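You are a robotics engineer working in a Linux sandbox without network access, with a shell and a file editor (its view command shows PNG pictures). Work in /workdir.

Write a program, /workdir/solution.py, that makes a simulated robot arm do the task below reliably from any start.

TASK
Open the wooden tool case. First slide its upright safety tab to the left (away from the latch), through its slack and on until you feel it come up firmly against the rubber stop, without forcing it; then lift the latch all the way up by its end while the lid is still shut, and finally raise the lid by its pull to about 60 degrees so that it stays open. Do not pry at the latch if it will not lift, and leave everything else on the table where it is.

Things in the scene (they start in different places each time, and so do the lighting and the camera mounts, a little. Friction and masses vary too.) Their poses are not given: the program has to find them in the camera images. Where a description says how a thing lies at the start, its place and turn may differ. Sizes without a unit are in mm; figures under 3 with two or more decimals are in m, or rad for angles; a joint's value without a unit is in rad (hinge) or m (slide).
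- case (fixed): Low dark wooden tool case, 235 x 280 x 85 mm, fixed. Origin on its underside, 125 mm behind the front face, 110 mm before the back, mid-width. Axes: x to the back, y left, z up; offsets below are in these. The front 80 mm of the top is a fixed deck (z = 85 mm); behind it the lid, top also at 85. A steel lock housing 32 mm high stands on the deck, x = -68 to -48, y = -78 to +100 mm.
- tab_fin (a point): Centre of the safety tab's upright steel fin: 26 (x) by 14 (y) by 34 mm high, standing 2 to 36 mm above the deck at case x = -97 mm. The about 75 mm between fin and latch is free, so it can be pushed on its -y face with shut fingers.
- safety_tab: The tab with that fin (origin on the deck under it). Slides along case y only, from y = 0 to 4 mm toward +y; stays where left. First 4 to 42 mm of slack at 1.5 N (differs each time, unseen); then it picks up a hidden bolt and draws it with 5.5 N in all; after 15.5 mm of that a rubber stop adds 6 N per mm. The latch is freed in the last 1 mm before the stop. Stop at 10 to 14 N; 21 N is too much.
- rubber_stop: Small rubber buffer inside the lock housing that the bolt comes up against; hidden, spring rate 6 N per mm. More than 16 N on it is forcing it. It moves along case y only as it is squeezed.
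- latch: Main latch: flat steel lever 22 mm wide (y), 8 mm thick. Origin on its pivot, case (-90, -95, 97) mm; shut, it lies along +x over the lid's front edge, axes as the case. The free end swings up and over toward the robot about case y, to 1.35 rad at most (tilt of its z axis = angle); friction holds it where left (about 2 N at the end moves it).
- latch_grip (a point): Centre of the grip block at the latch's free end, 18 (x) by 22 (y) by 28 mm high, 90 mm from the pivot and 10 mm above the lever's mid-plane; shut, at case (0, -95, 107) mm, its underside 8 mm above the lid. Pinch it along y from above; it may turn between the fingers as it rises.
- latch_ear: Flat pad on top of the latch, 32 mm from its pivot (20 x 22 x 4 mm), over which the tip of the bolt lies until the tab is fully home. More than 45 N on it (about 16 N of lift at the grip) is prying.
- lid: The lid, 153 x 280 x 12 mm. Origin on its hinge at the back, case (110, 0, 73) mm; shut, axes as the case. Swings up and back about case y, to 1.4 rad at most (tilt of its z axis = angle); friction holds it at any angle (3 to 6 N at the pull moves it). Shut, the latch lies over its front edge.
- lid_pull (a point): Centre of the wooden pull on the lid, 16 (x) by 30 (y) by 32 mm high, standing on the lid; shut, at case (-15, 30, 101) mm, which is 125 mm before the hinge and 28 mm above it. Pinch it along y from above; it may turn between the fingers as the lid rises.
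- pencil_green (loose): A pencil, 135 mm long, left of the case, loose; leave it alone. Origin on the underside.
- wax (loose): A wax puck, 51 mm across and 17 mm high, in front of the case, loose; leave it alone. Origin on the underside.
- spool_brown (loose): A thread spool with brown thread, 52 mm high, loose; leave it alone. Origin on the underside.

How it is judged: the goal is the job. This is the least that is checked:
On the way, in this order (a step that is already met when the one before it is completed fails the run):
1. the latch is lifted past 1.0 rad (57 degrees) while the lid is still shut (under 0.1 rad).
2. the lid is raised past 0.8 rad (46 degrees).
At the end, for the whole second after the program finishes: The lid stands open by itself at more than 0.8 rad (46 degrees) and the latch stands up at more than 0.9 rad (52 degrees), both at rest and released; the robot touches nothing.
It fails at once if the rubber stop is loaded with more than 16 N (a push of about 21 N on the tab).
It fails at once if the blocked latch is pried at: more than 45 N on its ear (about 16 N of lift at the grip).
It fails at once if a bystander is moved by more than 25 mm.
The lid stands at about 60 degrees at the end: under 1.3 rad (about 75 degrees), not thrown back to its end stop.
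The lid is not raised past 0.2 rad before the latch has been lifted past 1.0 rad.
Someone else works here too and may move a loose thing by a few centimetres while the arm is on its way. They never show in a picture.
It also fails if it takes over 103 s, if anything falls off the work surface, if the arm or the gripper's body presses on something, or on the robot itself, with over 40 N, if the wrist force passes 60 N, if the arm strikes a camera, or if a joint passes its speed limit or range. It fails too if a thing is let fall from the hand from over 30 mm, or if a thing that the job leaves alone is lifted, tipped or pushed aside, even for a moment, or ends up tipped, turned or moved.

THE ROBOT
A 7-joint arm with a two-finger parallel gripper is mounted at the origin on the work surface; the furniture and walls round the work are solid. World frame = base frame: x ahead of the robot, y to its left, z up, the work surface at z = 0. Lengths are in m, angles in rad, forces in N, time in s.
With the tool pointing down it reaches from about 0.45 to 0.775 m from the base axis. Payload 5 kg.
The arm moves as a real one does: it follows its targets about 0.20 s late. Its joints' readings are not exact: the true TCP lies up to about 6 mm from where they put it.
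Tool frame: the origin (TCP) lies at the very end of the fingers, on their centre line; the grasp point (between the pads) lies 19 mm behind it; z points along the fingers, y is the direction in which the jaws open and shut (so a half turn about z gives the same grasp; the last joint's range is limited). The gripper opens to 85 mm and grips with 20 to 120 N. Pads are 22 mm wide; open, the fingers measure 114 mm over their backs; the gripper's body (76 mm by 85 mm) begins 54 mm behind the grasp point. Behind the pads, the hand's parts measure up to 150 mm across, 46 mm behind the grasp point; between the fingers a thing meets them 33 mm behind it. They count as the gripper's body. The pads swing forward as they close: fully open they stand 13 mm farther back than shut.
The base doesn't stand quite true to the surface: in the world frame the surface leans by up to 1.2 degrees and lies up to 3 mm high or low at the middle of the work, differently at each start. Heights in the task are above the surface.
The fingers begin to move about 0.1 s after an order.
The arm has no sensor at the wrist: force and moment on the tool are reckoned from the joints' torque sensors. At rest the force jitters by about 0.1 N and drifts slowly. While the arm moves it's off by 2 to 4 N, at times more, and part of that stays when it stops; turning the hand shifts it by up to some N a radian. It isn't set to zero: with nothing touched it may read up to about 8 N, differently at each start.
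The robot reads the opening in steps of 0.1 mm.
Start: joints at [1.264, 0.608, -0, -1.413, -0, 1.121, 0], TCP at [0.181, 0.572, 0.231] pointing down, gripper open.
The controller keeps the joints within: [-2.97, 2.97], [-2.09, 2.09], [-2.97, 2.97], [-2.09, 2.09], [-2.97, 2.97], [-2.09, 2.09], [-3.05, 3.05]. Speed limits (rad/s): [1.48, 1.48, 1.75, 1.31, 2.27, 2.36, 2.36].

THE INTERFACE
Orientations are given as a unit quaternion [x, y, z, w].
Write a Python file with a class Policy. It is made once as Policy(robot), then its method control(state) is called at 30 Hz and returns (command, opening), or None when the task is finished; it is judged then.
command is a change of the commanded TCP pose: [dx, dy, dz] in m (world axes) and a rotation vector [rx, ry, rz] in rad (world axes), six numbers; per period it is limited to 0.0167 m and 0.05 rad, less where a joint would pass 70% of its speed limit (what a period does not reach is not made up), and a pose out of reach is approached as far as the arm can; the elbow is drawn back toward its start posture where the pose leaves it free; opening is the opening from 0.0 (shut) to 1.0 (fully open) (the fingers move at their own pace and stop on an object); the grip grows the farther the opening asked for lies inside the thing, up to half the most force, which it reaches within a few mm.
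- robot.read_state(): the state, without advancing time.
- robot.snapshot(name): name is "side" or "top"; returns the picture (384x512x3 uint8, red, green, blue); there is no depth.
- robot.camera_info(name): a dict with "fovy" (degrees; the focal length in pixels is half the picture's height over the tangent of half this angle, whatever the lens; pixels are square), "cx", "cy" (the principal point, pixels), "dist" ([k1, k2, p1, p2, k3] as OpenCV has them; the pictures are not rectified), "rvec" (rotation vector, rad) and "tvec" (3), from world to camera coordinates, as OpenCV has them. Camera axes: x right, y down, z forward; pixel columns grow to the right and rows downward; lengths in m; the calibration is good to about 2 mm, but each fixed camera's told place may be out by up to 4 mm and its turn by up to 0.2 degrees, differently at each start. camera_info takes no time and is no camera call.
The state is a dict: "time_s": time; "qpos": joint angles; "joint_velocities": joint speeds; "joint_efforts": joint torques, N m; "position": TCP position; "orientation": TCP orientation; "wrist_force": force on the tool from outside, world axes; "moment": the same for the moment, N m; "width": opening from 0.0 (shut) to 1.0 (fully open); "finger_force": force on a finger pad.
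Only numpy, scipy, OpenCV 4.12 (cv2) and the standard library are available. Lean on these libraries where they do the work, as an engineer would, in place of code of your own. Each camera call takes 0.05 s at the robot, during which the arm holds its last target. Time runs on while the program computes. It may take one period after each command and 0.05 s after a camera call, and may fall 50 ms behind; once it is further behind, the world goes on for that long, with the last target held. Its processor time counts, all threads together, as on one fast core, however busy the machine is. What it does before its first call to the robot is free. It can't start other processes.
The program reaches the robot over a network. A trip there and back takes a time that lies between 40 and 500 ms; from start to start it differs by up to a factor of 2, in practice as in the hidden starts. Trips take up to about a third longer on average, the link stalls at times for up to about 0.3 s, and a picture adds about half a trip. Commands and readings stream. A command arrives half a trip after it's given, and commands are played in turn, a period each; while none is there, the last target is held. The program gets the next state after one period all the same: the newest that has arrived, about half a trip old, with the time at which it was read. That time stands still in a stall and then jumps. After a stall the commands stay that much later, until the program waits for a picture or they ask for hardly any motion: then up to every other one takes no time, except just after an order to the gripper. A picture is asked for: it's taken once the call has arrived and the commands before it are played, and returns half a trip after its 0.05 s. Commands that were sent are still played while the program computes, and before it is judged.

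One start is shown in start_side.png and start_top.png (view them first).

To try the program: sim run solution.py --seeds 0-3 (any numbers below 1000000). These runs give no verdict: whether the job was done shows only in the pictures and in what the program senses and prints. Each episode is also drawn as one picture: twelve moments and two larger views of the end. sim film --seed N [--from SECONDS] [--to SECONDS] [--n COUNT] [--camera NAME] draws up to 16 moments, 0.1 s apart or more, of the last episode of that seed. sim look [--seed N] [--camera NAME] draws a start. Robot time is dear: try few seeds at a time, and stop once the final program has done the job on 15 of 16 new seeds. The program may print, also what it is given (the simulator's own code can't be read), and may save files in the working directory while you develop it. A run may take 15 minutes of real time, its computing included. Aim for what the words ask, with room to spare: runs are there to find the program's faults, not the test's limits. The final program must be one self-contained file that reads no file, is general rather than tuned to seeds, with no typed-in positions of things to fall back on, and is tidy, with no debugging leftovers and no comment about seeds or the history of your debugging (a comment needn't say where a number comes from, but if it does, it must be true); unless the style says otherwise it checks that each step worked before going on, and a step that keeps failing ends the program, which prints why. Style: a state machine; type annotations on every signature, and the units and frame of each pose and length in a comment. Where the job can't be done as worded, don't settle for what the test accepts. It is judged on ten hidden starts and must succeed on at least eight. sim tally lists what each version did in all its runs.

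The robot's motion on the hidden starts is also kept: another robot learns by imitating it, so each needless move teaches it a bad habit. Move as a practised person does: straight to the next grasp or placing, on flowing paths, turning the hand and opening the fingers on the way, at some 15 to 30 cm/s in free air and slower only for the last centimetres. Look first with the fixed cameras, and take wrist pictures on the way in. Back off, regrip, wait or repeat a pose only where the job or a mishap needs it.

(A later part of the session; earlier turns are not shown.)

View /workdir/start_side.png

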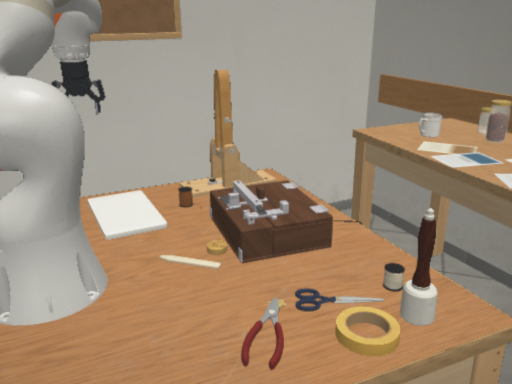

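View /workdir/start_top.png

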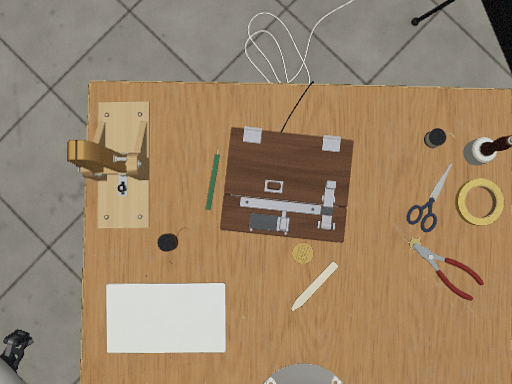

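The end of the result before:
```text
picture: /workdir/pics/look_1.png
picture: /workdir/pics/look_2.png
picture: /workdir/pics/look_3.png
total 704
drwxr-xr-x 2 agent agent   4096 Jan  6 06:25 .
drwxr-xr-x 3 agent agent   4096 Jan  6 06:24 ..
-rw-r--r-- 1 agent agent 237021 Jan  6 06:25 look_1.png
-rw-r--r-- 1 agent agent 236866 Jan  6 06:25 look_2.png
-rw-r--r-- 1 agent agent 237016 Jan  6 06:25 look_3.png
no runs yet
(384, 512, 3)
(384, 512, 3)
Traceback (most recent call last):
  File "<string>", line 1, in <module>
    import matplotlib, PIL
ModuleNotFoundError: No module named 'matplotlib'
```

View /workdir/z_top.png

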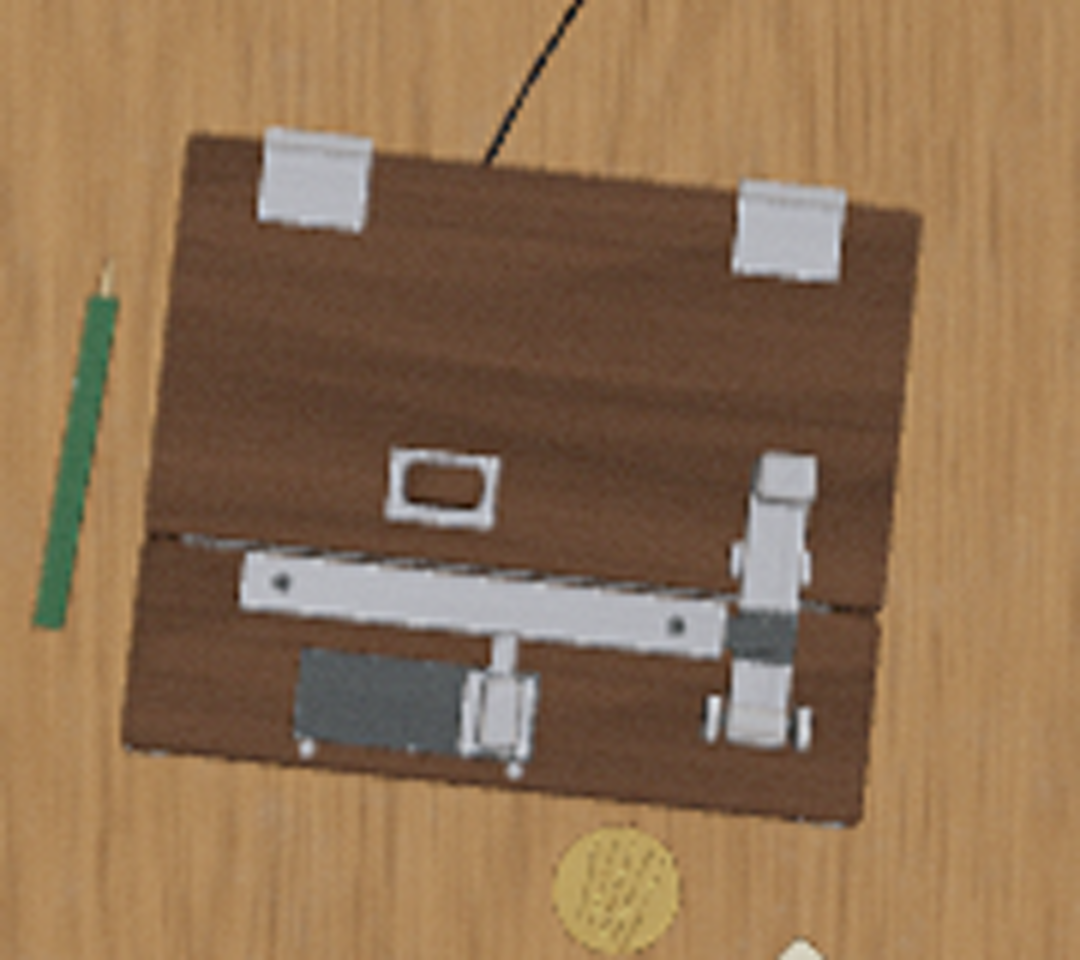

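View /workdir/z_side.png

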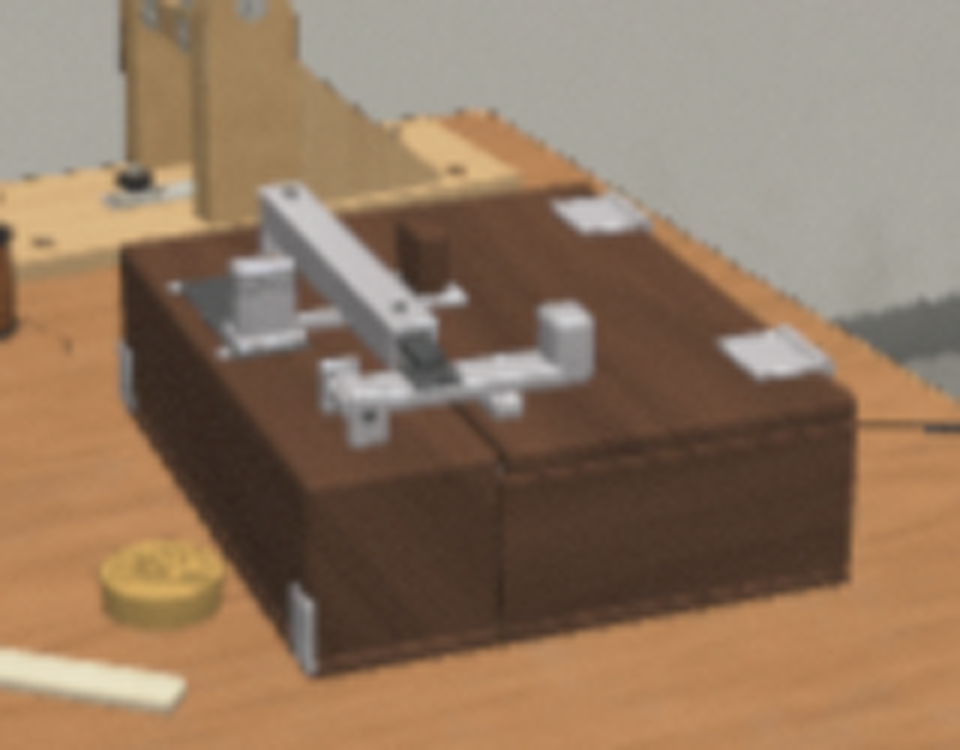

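```bash
cd /workdir; mkdir -p data; cat > probe.py <<'E'
import pickle, os, time, numpy as np
class Policy:
    def __init__(s, robot):
        s.r=robot
    def control(s, state):
        d={n:(s.r.snapshot(n), s.r.camera_info(n)) for n in ('top','side')}
        d['state']=state; d['after']=s.r.read_state()
        k=len(os.listdir('/workdir/data'))
        pickle.dump(d,open(f'/workdir/data/p{k}.pkl','wb'))
        print(k, d['top'][1], d['side'][1], state, d['after']['time_s'])
        return None
E
time sim run probe.py --seeds 0-1; ls data pics
```

```text
seed 0: ran (1.89 s)
  peaks (forces smoothed over 0.04 s; joint_speed as a share of its limit): {'wrist_N': 0.03, 'joint_speed': 0.0}
  printed:
    1 {'fovy': 36.448407849113856, 'cx': 263.6382665092063, 'cy': 195.80579119785898, 'dist': array([-0.08345997,  0.        ,  0.        ,  0.        ,  0.        ]), 'rvec': array([ 2.18622396, -2.17796739,  0.06414718]), 'tvec': array([0.12118301, 0.54173685, 1.36948077])} {'fovy': 42.66664513299356, 'cx': 257.2713741616214, 'cy': 193.84238416457887, 'dist': array([0.05053456, 0.        , 0.        , 0.        , 0.        ]), 'rvec': array([ 1.86315854, -0.45503434,  0.28604064]), 'tvec': array([-0.4218048 ,  0.205238  ,  1.04760718])} {'time_s': 0.0, 'qpos': array([ 1.26399861e+00,  6.07799379e-01,  2.55003353e-06, -1.41319913e+00,
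           -1.07156125e-08,  1.12059447e+00,  2.50928695e-06]), 'joint_velocities': array([-0.00210194, -0.00093736, -0.00151525, -0.00035558,  0.00075712,
            0.00320134,  0.00017438]), 'joint_efforts': array([  0.71917698, -60.09955602,   0.35511412,  23.77277507,
            -0.21570534,   0.6755144 ,  -0.0736886 ]), 'position': array([0.18119999, 0.571974  , 0.23132178]), 'orientation': array([ 8.06848135e-01,  5.90758907e-01, -5.58250206e-07, -4.87698245e-07]), 'wrist_force': array([ 2.12398509,  1.82256638, -2.90864847]), 'moment': array([ 0.22838126, -0.4770748 , -0.13306299]), 'finger_force': 0.0, 'width': 1.0} 0.5083
seed 1: ran (1.9 s)
  peaks (forces smoothed over 0.04 s; joint_speed as a share of its limit): {'wrist_N': 0.03, 'joint_speed': 0.0}
  printed:
    0 {'fovy': 36.448407849113856, 'cx': 263.6382665092063, 'cy': 195.80579119785898, 'dist': array([-0.08345997,  0.        ,  0.        ,  0.        ,  0.        ]), 'rvec': array([ 2.19071717, -2.23303457,  0.03989187]), 'tvec': array([0.11278101, 0.50741192, 1.38720031])} {'fovy': 42.66664513299356, 'cx': 257.2713741616214, 'cy': 193.84238416457887, 'dist': array([0.05053456, 0.        , 0.        , 0.        , 0.        ]), 'rvec': array([ 1.91589085, -0.4533939 ,  0.2707046 ]), 'tvec': array([-0.42973084,  0.1961781 ,  1.05679291])} {'time_s': 0.0, 'qpos': array([ 1.26400034e+00,  6.07800869e-01,  3.85018470e-07, -1.41320086e+00,
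            4.58671464e-07,  1.12059866e+00, -7.40795918e-07]), 'joint_velocities': array([-1.56841245e-03, -1.04219818e-05,  2.05161368e-03,  1.88119204e-03,
            1.40487450e-03,  1.70895915e-03,  7.54162626e-04]), 'joint_efforts': array([ -0.43244711, -58.43900764,  -0.51929957,  25.52999529,
            -0.63660759,  -0.57177615,  -0.07925548]), 'position': array([0.18119937, 0.57197182, 0.23132026]), 'orientation': array([ 8.06847251e-01,  5.90760115e-01, -3.30500599e-06,  2.02769934e-06]), 'wrist_force': array([-0.35289735, -3.34866441, -0.79350501]), 'moment': array([-0.13432746,  0.03803638, -0.13162791]), 'finger_force': 0.0, 'width': 1.0} 0.5167
2 run
data:
p0.pkl
p1.pkl

pics:
look_1.png
look_2.png
look_3.png

real	0m10.359s
user	0m0.067s
sys	0m0.027s
```

```bash
cd /workdir; sed -i 's/k=len(os.listdir(.*/k=int(abs(d["top"][1]["tvec"][0])*1e7)/; s/print(k.*/print(k, d["after"]["time_s"])/' probe.py; rm data/*; sim run probe.py --seeds 0-15 | grep -v peaks | paste - - - ; python3 -c "
import cv2,glob,pickle,numpy as np
D=[pickle.load(open(f,'rb')) for f in sorted(glob.glob('data/*.pkl'))]
for n in ('top','side'):
    ims=[d[n][0][...,::-1] for d in D]
    cv2.imwrite(f'm_{n}.png',np.vstack([np.hstack(ims[i:i+4]) for i in range(0,16,4)]))
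    for d in D[:4]:
        i=d[n][1];R=cv2.Rodrigues(i['rvec'])[0];print(n,-R.T@i['tvec'])
"
```

View /workdir/m_top.png

View /workdir/m_side.png

```text
seed 0: ran (1.89 s)	  printed:	    1211830 0.5083
seed 1: ran (1.9 s)	  printed:	    1127810 0.5167
seed 2: ran (2.08 s)	  printed:	    1260360 0.6667
seed 3: ran (2.09 s)	  printed:	    1185189 0.675
seed 4: ran (1.89 s)	  printed:	    1197302 0.5083
seed 5: ran (2.15 s)	  printed:	    1180570 0.7167
seed 6: ran (2.27 s)	  printed:	    903377 0.825
seed 7: ran (2.02 s)	  printed:	    925158 0.6167
seed 8: ran (1.91 s)	  printed:	    1129384 0.525
seed 9: ran (2.17 s)	  printed:	    1201808 0.725
seed 10: ran (2.04 s)	  printed:	    1036196 0.6333
seed 11: ran (2.33 s)	  printed:	    1076852 0.875
seed 12: ran (2.1 s)	  printed:	    900345 0.6833
seed 13: ran (1.95 s)	  printed:	    1281636 0.5583
seed 14: ran (2.2 s)	  printed:	    1268857 0.7667
seed 15: ran (1.93 s)	  printed:	    1207274 0.55
16 run		
top [0.45583135 0.09974311 1.43118266]
top [0.41509005 0.12082409 1.39213885]
top [0.47152771 0.11560789 1.39957406]
top [0.43273761 0.12352841 1.41639715]
side [ 0.00303542 -0.99818918  0.53728407]
side [-0.01868966 -1.0115953   0.54172754]
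side [ 0.00787336 -1.00681965  0.57115489]
side [ 0.01306135 -1.00157273  0.55838796]
```

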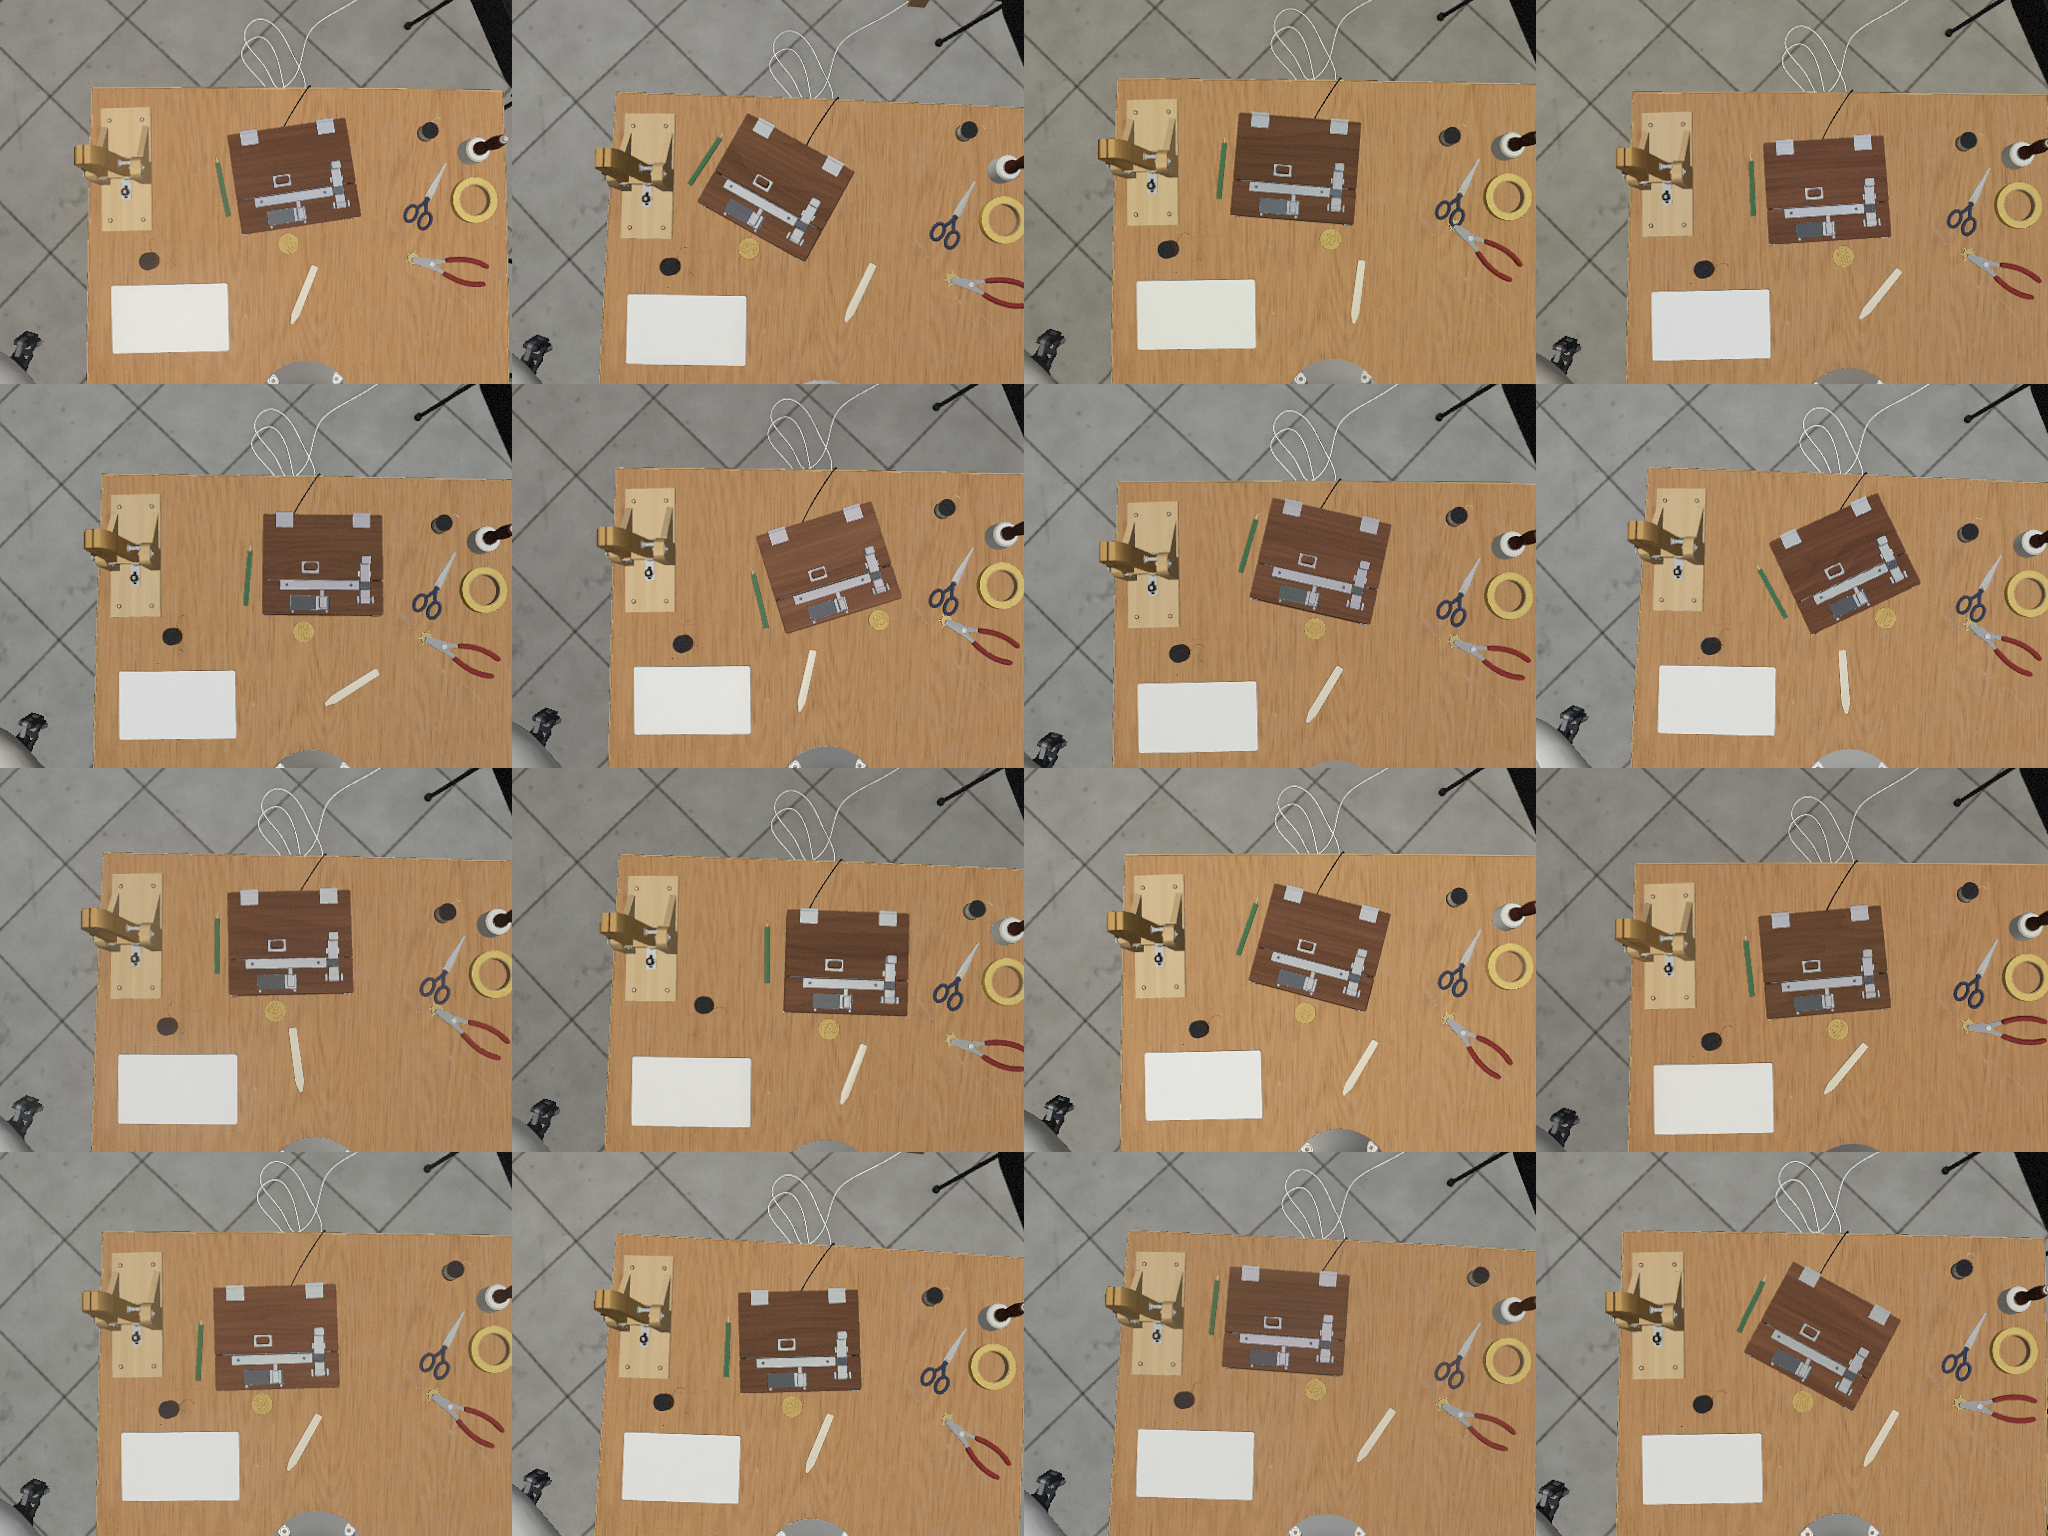

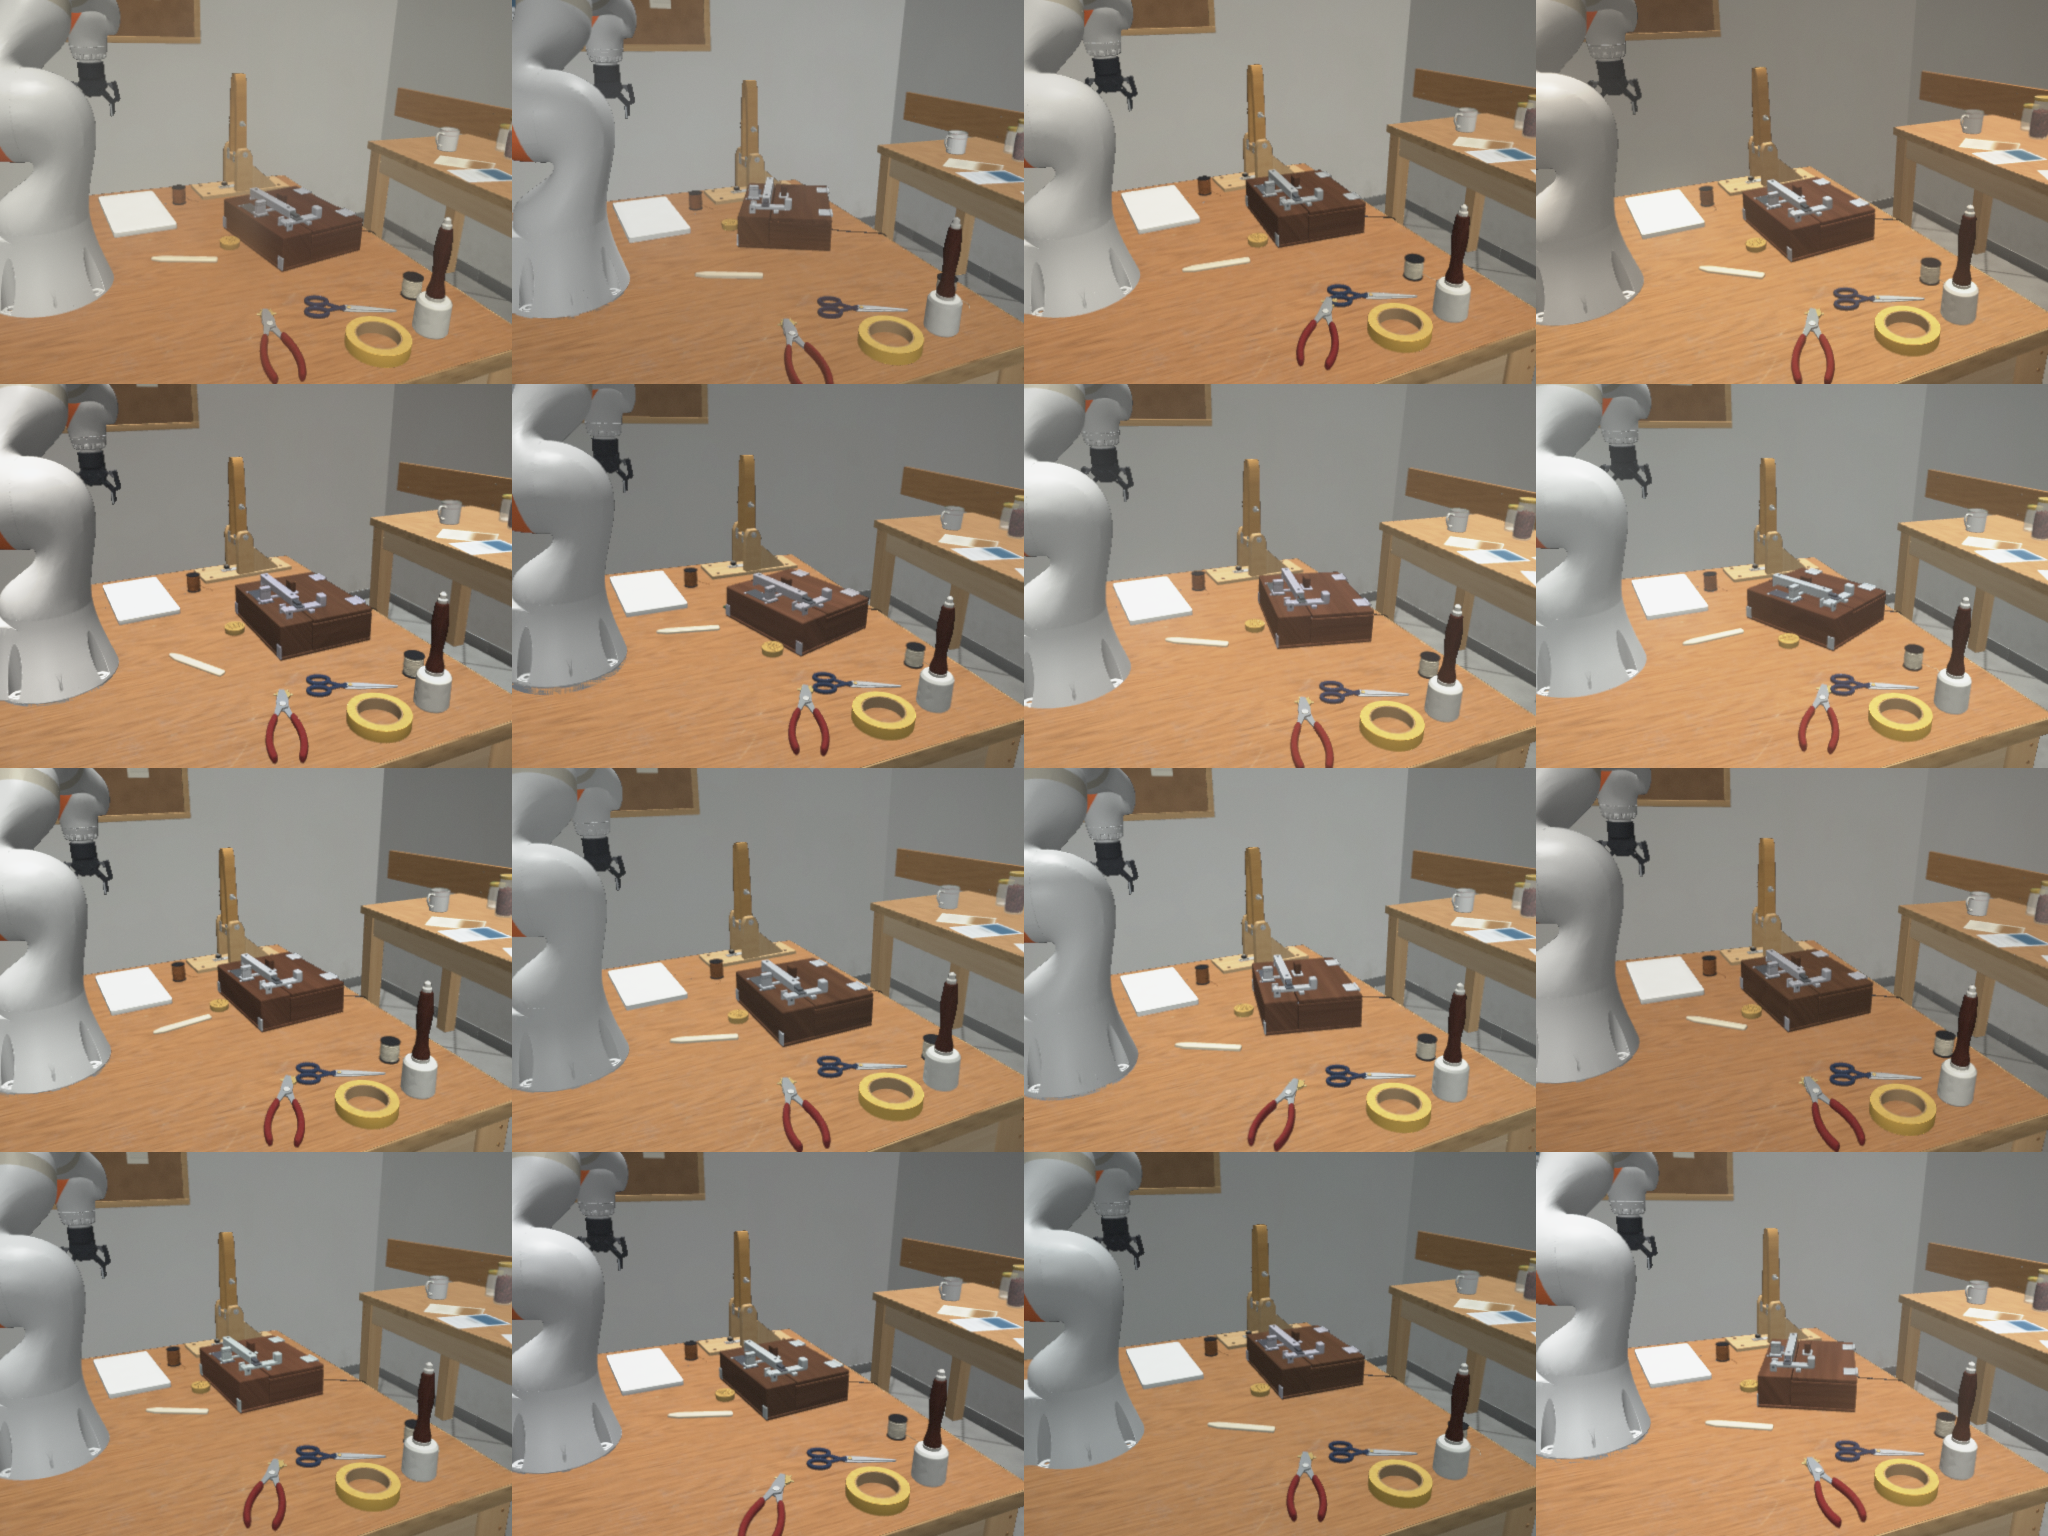

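```bash
cd /workdir; cat > vis.py <<'E'
from __future__ import annotations

from dataclasses import dataclass
from enum import Enum, auto
from typing import Any, Callable, Optional

import cv2
import numpy as np
from scipy.ndimage import map_coordinates
from scipy.optimize import least_squares
from scipy.spatial.transform import Rotation

Array = np.ndarray

# Case geometry: m, case frame (x to the back, y left, z up, origin on the underside).
BODY = (np.array([-0.125, -0.140, 0.0]), np.array([0.110, 0.140, 0.085]))  # lowest, highest corner
HOUSING = (np.array([-0.068, -0.078, 0.085]), np.array([-0.048, 0.100, 0.117]))
#VIS
@dataclass
class Frame:
    """A rigid frame in the world: origin in m, and its turn."""

    origin: Array
    turn: Rotation

    def to_world(self, points: Array) -> Array:
        """Points in this frame (m) to the world frame (m)."""
        return self.turn.apply(points) + self.origin

    def to_local(self, points: Array) -> Array:
        """Points in the world frame (m) to this frame (m)."""
        return self.turn.apply(points - self.origin, inverse=True)


class View:
    """One picture of a fixed camera, with its calibration."""

    def __init__(self, picture: Array, info: dict[str, Any]) -> None:
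        self.rgb = picture.astype(np.float32)
        focal = 0.5 * picture.shape[0] / np.tan(np.radians(info["fovy"]) / 2)  # px
        self.matrix = np.array([[focal, 0, info["cx"]], [0, focal, info["cy"]], [0, 0, 1]])
        self.dist = np.asarray(info["dist"], float)
        self.turn = Rotation.from_rotvec(info["rvec"])  # world to camera
        self.shift = np.asarray(info["tvec"], float)  # m, camera frame

    def project(self, points: Array, error: Array = np.zeros(6)) -> Array:
        """World points (m) to pixels; error is the mount's shift (m) and turn (rad), camera frame."""
        local = self.turn.apply(points) + self.shift
        return cv2.projectPoints(local, error[3:], error[:3], self.matrix, self.dist)[0][:, 0]

    def sample(self, pixels: Array, channel: int) -> Array:
        """One colour channel, interpolated at pixels (..., 2)."""
        return map_coordinates(self.rgb[..., channel], [pixels[..., 1], pixels[..., 0]],
                               order=1, mode="nearest")


def box_corners(box: tuple[Array, Array]) -> Array:
    """The eight corners of a box (m, the box's frame); the odd ones are its top."""
    return np.array(np.meshgrid(*zip(*box), indexing="ij")).reshape(3, -1).T


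def case_frame(pose: Array) -> Frame:
    """The frame for x, y, z (m, world) and yaw, pitch, roll (rad)."""
    return Frame(pose[:3], Rotation.from_euler("ZYX", pose[3:6]))


def rough_case_pose(top: View) -> Optional[Array]:
    """The case as the dark rectangle of its size in a plan view: x, y, z (m, world), yaw, pitch, roll (rad)."""
    cell, corner = 0.004, np.array([0.2, -0.5])  # m; m, world: the plan covers all the arm can reach
    rows, columns = np.mgrid[:250, :190]
    plan = np.dstack([corner[0] + cell * columns, corner[1] + cell * rows, np.full(rows.shape, BODY[1][2])])
    pixels = top.project(plan.reshape(-1, 3)).reshape(*rows.shape, 2)
    red, blue = top.sample(pixels, 0), top.sample(pixels, 2)
    size = (BODY[1] - BODY[0])[:2]  # m
    housing = np.linspace([-0.058, -0.07, 0.117], [-0.058, 0.09, 0.117], 12)  # m, case: its centre line
    table = np.median(red[red > 1.4 * blue])
    best, best_score = None, -np.inf
    for share in (0.6, 0.7, 0.8, 0.9):
        dark = ((red < share * table) & (red > 1.15 * blue)).astype(np.uint8)
        dark = cv2.morphologyEx(dark, cv2.MORPH_CLOSE, np.ones((3, 3)))
        dark = cv2.morphologyEx(dark, cv2.MORPH_OPEN, np.ones((3, 3)))
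        for contour in cv2.findContours(dark, cv2.RETR_EXTERNAL, cv2.CHAIN_APPROX_SIMPLE)[0]:
            middle, sides, angle = cv2.minAreaRect(contour)
            for quarter in range(4):
                misfit = np.abs(cell * np.roll(sides, quarter) - size).max()  # m
                if misfit > 0.02:
                    continue
                pose = np.array([*(corner + cell * np.array(middle)), 0, np.radians(angle + 90 * quarter), 0, 0])
                pose[:2] = case_frame(pose).to_world(-(BODY[0] + BODY[1]) / 2)[:2]
                steel = top.sample(top.project(case_frame(pose).to_world(housing)), 2).mean() / table
                if steel > 0.6 and steel - 10 * misfit > best_score:
                    best, best_score = pose, steel - 10 * misfit
    return best


def find_outline(view: View, case: Frame, error: Array, corners: Array, channel: int, sign: float,
                 reach: float) -> tuple[Array, Array, Array]:
    """Edges within reach (px) of the outline of corners (m, case), brighter outside if sign is +1.

    Returns points on the outline (m, case), the edge pixels found for them and the outward normals.
    """
    projected = view.project(case.to_world(corners), error)
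    hull = cv2.convexHull(projected.astype(np.float32), returnPoints=False)[:, 0]
    points, normals = [], []
    for a, b in zip(hull, np.roll(hull, -1)):
        along = projected[b] - projected[a]
        length = np.linalg.norm(along)  # px
        if length > 7:
            shares = np.linspace(3 / length, 1 - 3 / length, int(length / 3))
            points.append(corners[a] + shares[:, None] * (corners[b] - corners[a]))
            normals.append(np.tile([along[1] / length, -along[0] / length], (len(shares), 1)))
    points, normals = np.vstack(points), np.vstack(normals)
    pixels = view.project(case.to_world(points), error)
    offsets = np.arange(-reach, reach + 0.01, 0.1)  # px
    rays = pixels[:, None] + offsets[:, None] * normals[:, None]
    rise = sign * (view.sample(rays + 0.7 * normals[:, None], channel)
                   - view.sample(rays - 0.7 * normals[:, None], channel))
    peak = rise.argmax(axis=1)
    good = (rise.max(axis=1) > 12) & (peak > 0) & (peak < len(offsets) - 1)
    return points[good], rays[np.arange(len(peak)), peak][good], normals[good]


def locate_case(top: View, side: View) -> Optional[Frame]:
    """The case's frame, fitted to the outlines of its body and lock housing in both pictures."""
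    rough = rough_case_pose(top)
    if rough is None:
        return None
    # Unknowns: the case's pose, then each camera's mount error; spreads in m and rad.
    mount = [0.002] * 3 + [0.0015] * 3
    spread = np.array([0.05, 0.05, 0.0025, 0.2, 0.009, 0.009] + mount + mount)
    prior = np.concatenate([rough, np.zeros(12)])
    outlines = [(top, slice(6, 12), box_corners(BODY), 0, 1.0),
                (top, slice(6, 12), box_corners(HOUSING), 2, -1.0),
                (side, slice(12, 18), box_corners(BODY), 0, 1.0)]

    def misfit(scaled: Array, edges: list[tuple[Array, Array, Array]]) -> Array:
        guess = prior + spread * scaled
        case = case_frame(guess)
        gaps = np.concatenate([((view.project(case.to_world(points), guess[part]) - pixels) * normals).sum(axis=1)
                               for (view, part, *_), (points, pixels, normals) in zip(outlines, edges)])  # px
        return np.concatenate([np.arctan(gaps / 0.6), scaled])

    scaled = np.zeros(len(prior))
    for reach in (5.0, 2.5, 2.0):
        guess = prior + spread * scaled
        edges = [find_outline(view, case_frame(guess), guess[part], corners, channel, sign, reach)
                 for view, part, corners, channel, sign in outlines]
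        if min(len(points) for points, _, _ in edges) < 15:
            return None
        fit = least_squares(misfit, scaled, args=(edges,), max_nfev=8)
        scaled = fit.x
    DBG.update(edges=edges, x=prior+spread*scaled, res=fit.fun, rough=rough)
    if np.median(np.abs(fit.fun[:-len(prior)])) > 0.7:
        return None
    return case_frame(prior + spread * scaled)
#END
DBG={}
E
cat > tv.py <<'E'
from vis import *
import glob,pickle,time
np.set_printoptions(precision=1,suppress=True,linewidth=200)
T=[];S=[];A=[]
for f in sorted(glob.glob('data/*.pkl')):
    d=pickle.load(open(f,'rb'));t,s=View(*d['top']),View(*d['side'])
    t0=time.process_time();c=locate_case(t,s);dt=time.process_time()-t0
    x=DBG['x'];print(c is not None,'%.2f'%dt,x[:3]*1e3,np.degrees(x[3:6]),(x-np.r_[DBG['rough'],np.zeros(12)])[:2]*1e3,x[6:9]*1e3,x[12:15]*1e3,[len(e[0]) for e in DBG['edges']],'%.2f'%np.median(abs(DBG['res'][:-18])))
    for v,L,part,es in ((t,T,slice(6,12),DBG['edges'][:2]),(s,S,slice(12,18),DBG['edges'][2:])):
        m=v.project(c.to_world(np.array([[0,0,.06]])),x[part])[0].astype(int)-[85,80]
        im=cv2.resize(v.rgb[m[1]:m[1]+160,m[0]:m[0]+170,::-1].astype(np.uint8),None,fx=5,fy=5,interpolation=cv2.INTER_CUBIC)
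        P=lambda p:tuple(((p-m+.5)*5-.5).round().astype(int).tolist())
        for e in es:
            for p in e[1]: cv2.circle(im,P(p),1,(0,255,0),-1)
        for b in (BODY,HOUSING,([-.11,-.005,.087],[-.084,.009,.121]),([-.009,-.106,.093],[.009,-.084,.121]),([-.023,.015,.085],[-.007,.045,.117])):
            for p in v.project(c.to_world(box_corners(b)),x[part]): cv2.circle(im,P(p),2,(0,0,255),-1)
        L.append(im)
    g=np.mgrid[.13:-.14:-.0004,.16:-.16:-.0004];pts=np.stack([g[0],g[1],0*g[0]+.087],-1)
    px=t.project(c.to_world(pts.reshape(-1,3)),x[6:12]).reshape(*g.shape[1:],2)
    A.append(np.dstack([t.sample(px,k) for k in (2,1,0)]))
cv2.imwrite('o.png',np.vstack([np.hstack([T[1],T[7]]),np.hstack([S[1],S[7]])]))
cv2.imwrite('avg.png',np.mean(A,0))
E
OMP_NUM_THREADS=1 python3 tv.py
```

View /workdir/o.png

```text
True 0.48 [574.6  24.4  -1.6] [7.  0.8 0.3] [1.3 5.2] [2.4 0.5 0.9] [-0.5 -0.7  2.3] [130, 55, 106] 0.32
True 0.29 [572.8 112.3  -2.5] [331.5  -0.3  -0.5] [3.1 3.6] [1.6 2.  2.7] [ 0.9 -1.8  1.6] [146, 57, 95] 0.32
True 0.36 [581.2  83.6  -4.3] [354.2   1.1  -0.5] [ 4.9 -0.5] [0.2 2.1 1.8] [1.8 0.4 1.3] [145, 58, 99] 0.31
True 0.29 [553.8  41.4  -1.3] [ 2.1  0.8 -0.5] [2.5 3. ] [ 1.8  1.1 -0.2] [0.3 0.2 2.3] [132, 55, 105] 0.31
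True 0.28 [571.3 -26.9  -4.6] [358.4   0.4   0.7] [3.3 2.7] [1.3 0.  2.7] [-0.7 -0.1  1.1] [132, 55, 108] 0.34
True 0.29 [554.9  -3.9  -2.9] [16.4 -0.6 -0.5] [2.6 4.1] [ 2.4  1.5 -1.2] [0.3 1.8 3.7] [139, 54, 98] 0.31
True 0.32 [597.9  24.4  -2.1] [345.5   0.9  -0.6] [ 3.2 -1.1] [-0.1  1.1  1.5] [ 1.  -0.3  0.3] [134, 58, 92] 0.32
True 0.36 [571.7  31.1  -2.5] [25.6  0.9 -0.2] [-2.7  3.9] [ 2.6 -0.6 -0.2] [-1.7  1.   2.6] [138, 52, 102] 0.32
True 0.39 [582.8  60.1  -4.5] [360.7   0.2   0.5] [3.3 2.1] [1.2 0.3 0.7] [-0.2  1.6  1.9] [135, 58, 99] 0.32
True 0.30 [549.1 -33.8  -1.3] [358.2   0.2   0.4] [0.4 3.9] [ 2.2  0.3 -1.1] [-0.6  1.1  2.7] [137, 57, 110] 0.32
True 0.29 [564.8  36.7  -1.5] [343.5   0.2   0.5] [1.1 3.8] [ 1.8 -0.7  1.2] [-1.4 -0.7  1.2] [133, 55, 97] 0.32
True 0.30 [551.7  61.4  -1.6] [ 3.8 -0.3 -0.6] [2.7 1.2] [ 1.   0.8 -1.1] [0.3 1.5 1.9] [136, 58, 103] 0.32
True 0.30 [545.7  92.4  -0.4] [0.7 0.7 0.1] [-2.5  2.7] [ 1.1 -0.9 -0.9] [-1.2  0.9  1. ] [140, 57, 96] 0.31
True 0.28 [552.2  54.1  -1.3] [ 3.  -0.4 -0.9] [2.  2.7] [2.  0.5 0.9] [-0.5 -0.8  1.9] [135, 55, 93] 0.31
True 0.32 [590.5 112.3  -0. ] [357.1   1.1  -0.1] [4.5 4.4] [2.1 1.3 1.2] [ 0.2 -2.1  1.8] [137, 55, 78] 0.33
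True 0.30 [544.3  33.6  -1.5] [330.6   0.3   0.5] [1.2 3.1] [ 1.6 -0.2  1.5] [-1.  -0.9  1.2] [136, 58, 86] 0.32
[ WARN:0@17.891] global loadsave.cpp:1063 imwrite_ Unsupported depth image for selected encoder is fallbacked to CV_8U.
```

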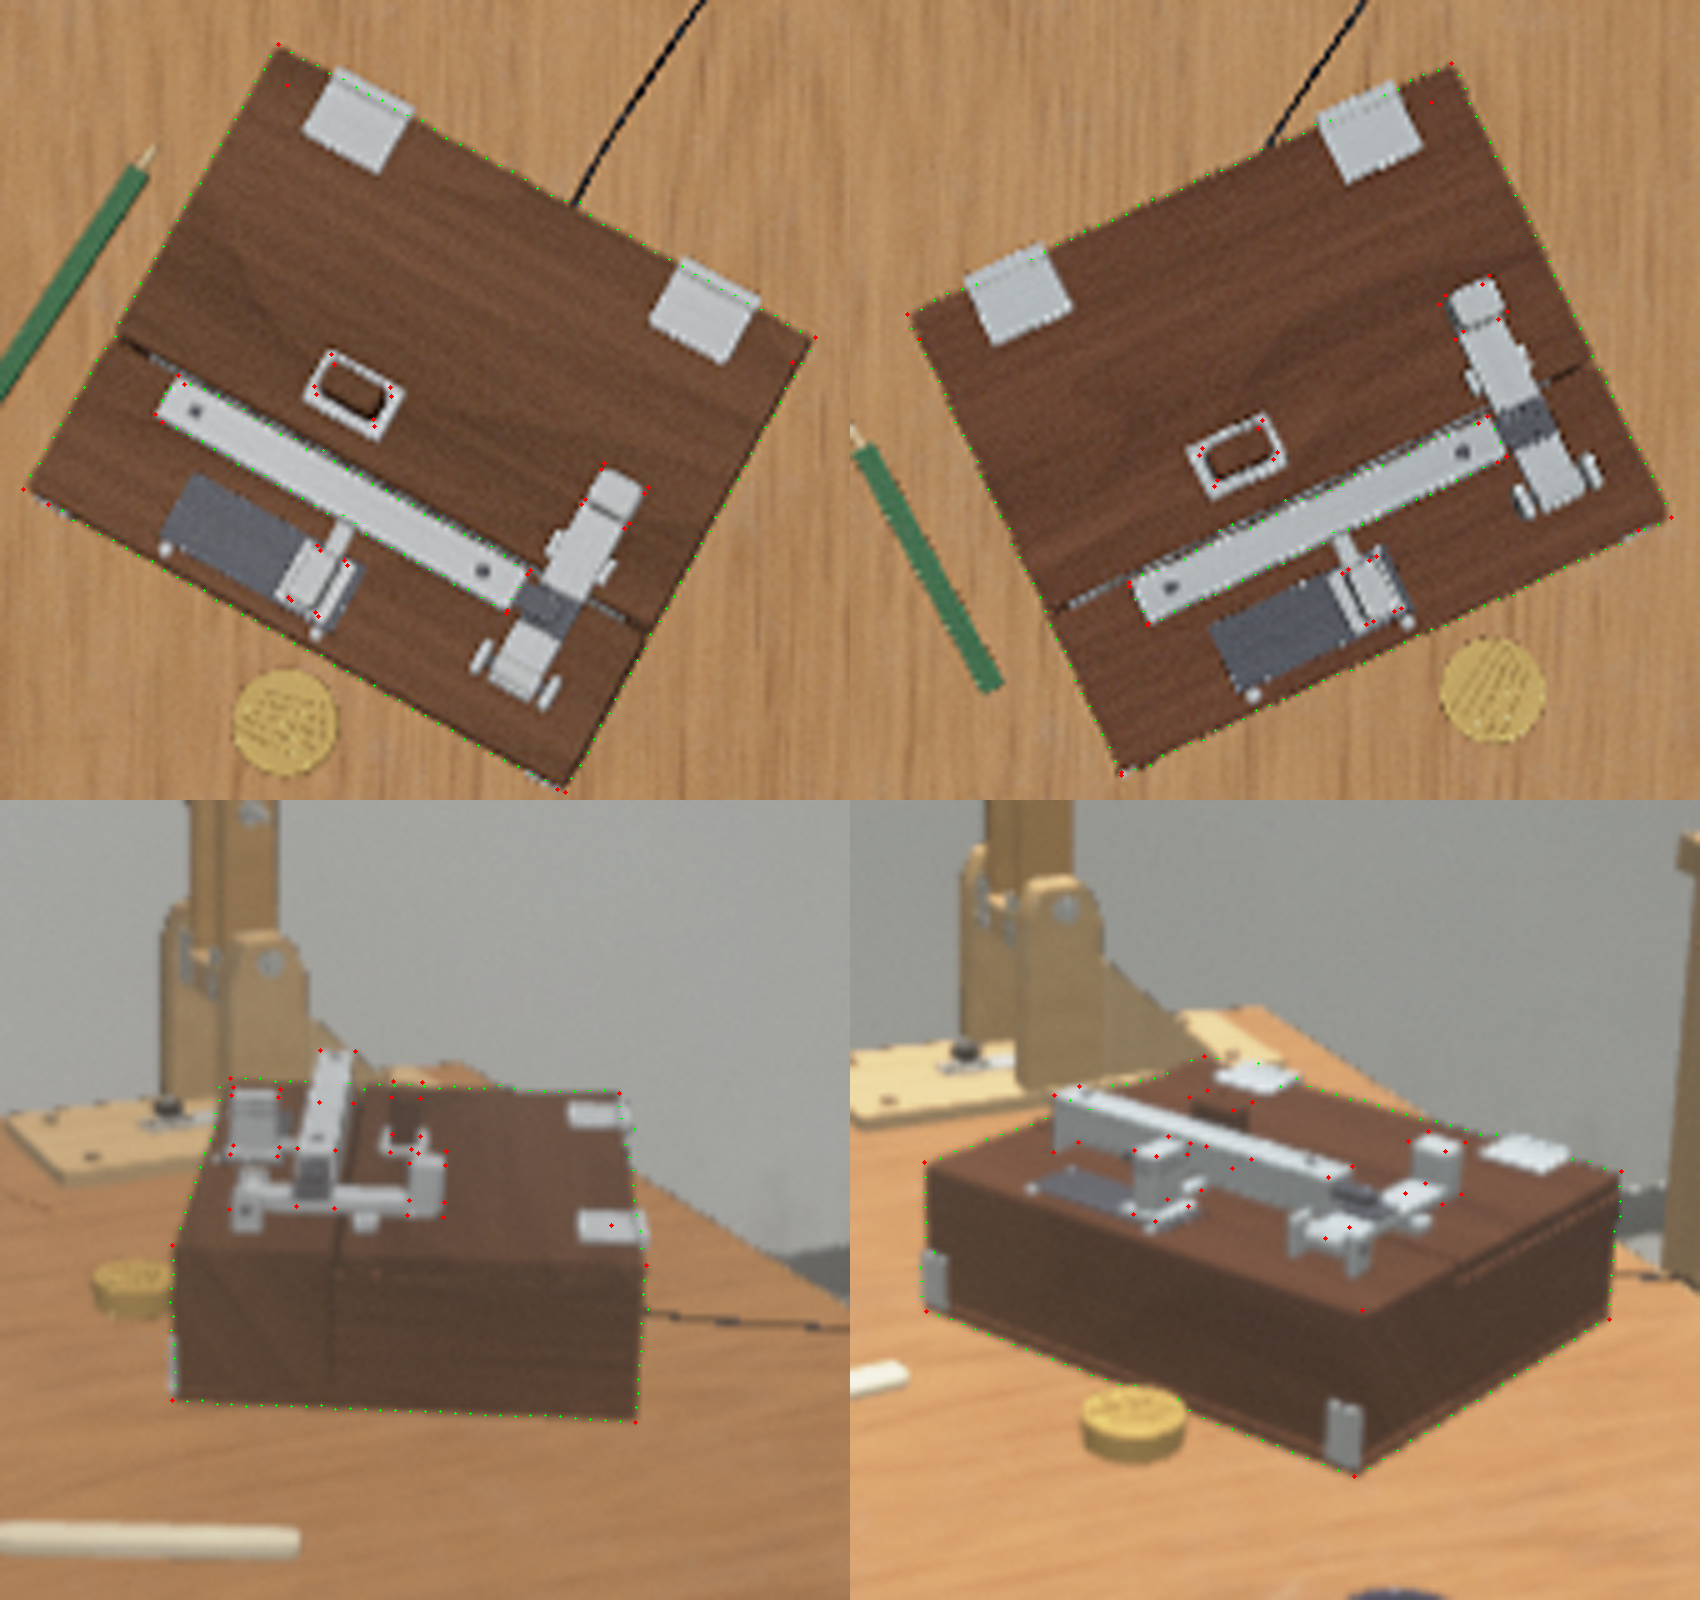

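```bash
cd /workdir; python3 - <<'E'
s=open('vis.py').read()
s=s.replace("""# Unknowns: the case's pose, then each camera's mount error; spreads in m and rad.""","""# Unknowns: the case's pose, each camera's mount error (m, rad), each outline's apparent swell (px).""")
s=s.replace("+ mount + mount)","+ mount + mount + [0.4] * 3)").replace("np.zeros(12)])","np.zeros(15)])")
s=s.replace("""        gaps = np.concatenate([((view.project(case.to_world(points), guess[part]) - pixels) * normals).sum(axis=1)
                               for (view, part, *_), (points, pixels, normals) in zip(outlines, edges)])  # px
        return np.concatenate([np.arctan(gaps / 0.6), scaled])
""","""        gaps = []  # px
        for (view, part, *_), (points, pixels, normals), swell in zip(outlines, edges, guess[18:]):
            gaps.append(((view.project(case.to_world(points), guess[part]) - pixels) * normals).sum(axis=1) + swell)
        return np.concatenate([np.arctan(np.concatenate(gaps) / 0.6), scaled])
""")
s=s.replace("max_nfev=8","max_nfev=5, ftol=1e-3")
open('vis.py','w').write(s)
s=open('tv.py').read().replace('zeros(12)','zeros(15)').replace("[len(e[0])","x[18:],[len(e[0])").replace(':-18',':-21');open('tv.py','w').write(s)
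E
OMP_NUM_THREADS=1 python3 tv.py
```

View /workdir/avg.png

```text
True 0.23 [573.1  21.9  -0.3] [7.  0.7 0.5] [-0.2  2.7] [ 1.  -0.2  0.6] [-0.6 -0.6  0.6] [-0.1 -0.3 -0.4] [133, 55, 107] 0.24
True 0.20 [571.3 109.7  -0. ] [331.5  -0.1  -0.3] [1.6 1. ] [0.2 1.1 1. ] [ 0.8 -1.2  0.3] [-0.2 -0.2 -0.3] [147, 58, 96] 0.24
True 0.19 [579.9  81.6  -2.6] [354.2   1.2  -0.2] [ 3.7 -2.5] [-1.   1.4  0.8] [ 1.7  0.8 -0. ] [-0.1 -0.2 -0.3] [145, 58, 99] 0.27
True 0.17 [552.4  38.6  -0.5] [ 2.1  0.6 -0.3] [1.1 0.2] [0.3 0.4 0.2] [ 0.2 -0.1  0.4] [ 0.  -0.2 -0.4] [133, 55, 104] 0.28
True 0.18 [570.3 -28.1  -2.8] [358.4   0.5   0.7] [2.4 1.5] [ 0.4 -0.4  1.2] [-0.6  0.6  0.4] [-0.2 -0.  -0.1] [135, 55, 108] 0.36
True 0.18 [552.9  -7.8  -2.1] [16.4 -0.9 -0.2] [0.5 0.2] [ 0.3  0.2 -0.2] [-0.   1.3  0.9] [ 0.  -0.  -0.6] [139, 54, 99] 0.25
True 0.17 [597.5  23.9  -1.4] [345.5   1.   -0.5] [ 2.8 -1.6] [-0.4  0.9  0.9] [ 0.9 -0.  -0.1] [-0.1 -0.2 -0.1] [134, 58, 89] 0.32
True 0.15 [570.3  28.   -1.8] [25.6  0.7  0. ] [-4.1  0.8] [ 1.  -1.6  0.4] [-1.9  0.7  0.5] [ 0.  -0.1 -0.4] [136, 52, 102] 0.30
True 0.18 [582.   58.1  -3.9] [360.8   0.2   0.7] [2.5 0.1] [ 0.1 -0.3  0.9] [-0.3  1.6  0.5] [ 0.  -0.1 -0.3] [135, 58, 100] 0.31
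True 0.18 [547.4 -37.2  -1.1] [358.2   0.2   0.6] [-1.3  0.5] [ 0.6 -0.7  0.2] [-0.9  0.4  0.3] [ 0.  -0.2 -0.4] [137, 57, 110] 0.24
True 0.17 [564.1  35.4  -0.4] [343.5   0.3   0.7] [0.4 2.5] [ 1.  -1.   0.7] [-1.4 -0.5  0.4] [-0.1 -0.2 -0.2] [133, 55, 98] 0.33
True 0.17 [550.5  58.9  -1.5] [ 3.8 -0.4 -0.4] [ 1.6 -1.3] [-0.3  0.2  0.1] [0.3 0.9 0.1] [ 0.1 -0.2 -0.3] [138, 58, 103] 0.20
True 0.16 [545.2  91.2  -0.7] [0.7 0.7 0.3] [-3.   1.5] [ 0.4 -1.2 -0. ] [-1.3  0.6  0.1] [ 0.1 -0.1 -0.2] [141, 57, 96] 0.28
True 0.16 [550.9  51.8  -0.1] [ 3.1 -0.6 -0.7] [0.8 0.4] [ 0.7 -0.2  0.7] [-0.5 -0.7  0.3] [-0.1 -0.1 -0.3] [136, 55, 93] 0.28
True 0.15 [589.3 109.9   1.1] [357.1   1.2   0.1] [3.3 2. ] [0.8 0.6 0.9] [ 0.1 -1.8  0.3] [-0.1 -0.1 -0.3] [137, 55, 78] 0.28
True 0.16 [543.6  32.3  -0.3] [330.6   0.3   0.7] [0.5 1.8] [ 0.9 -0.6  0.6] [-1.  -0.5  0.4] [-0.1 -0.2 -0.2] [136, 59, 87] 0.31
[ WARN:0@12.296] global loadsave.cpp:1063 imwrite_ Unsupported depth image for selected encoder is fallbacked to CV_8U.
```

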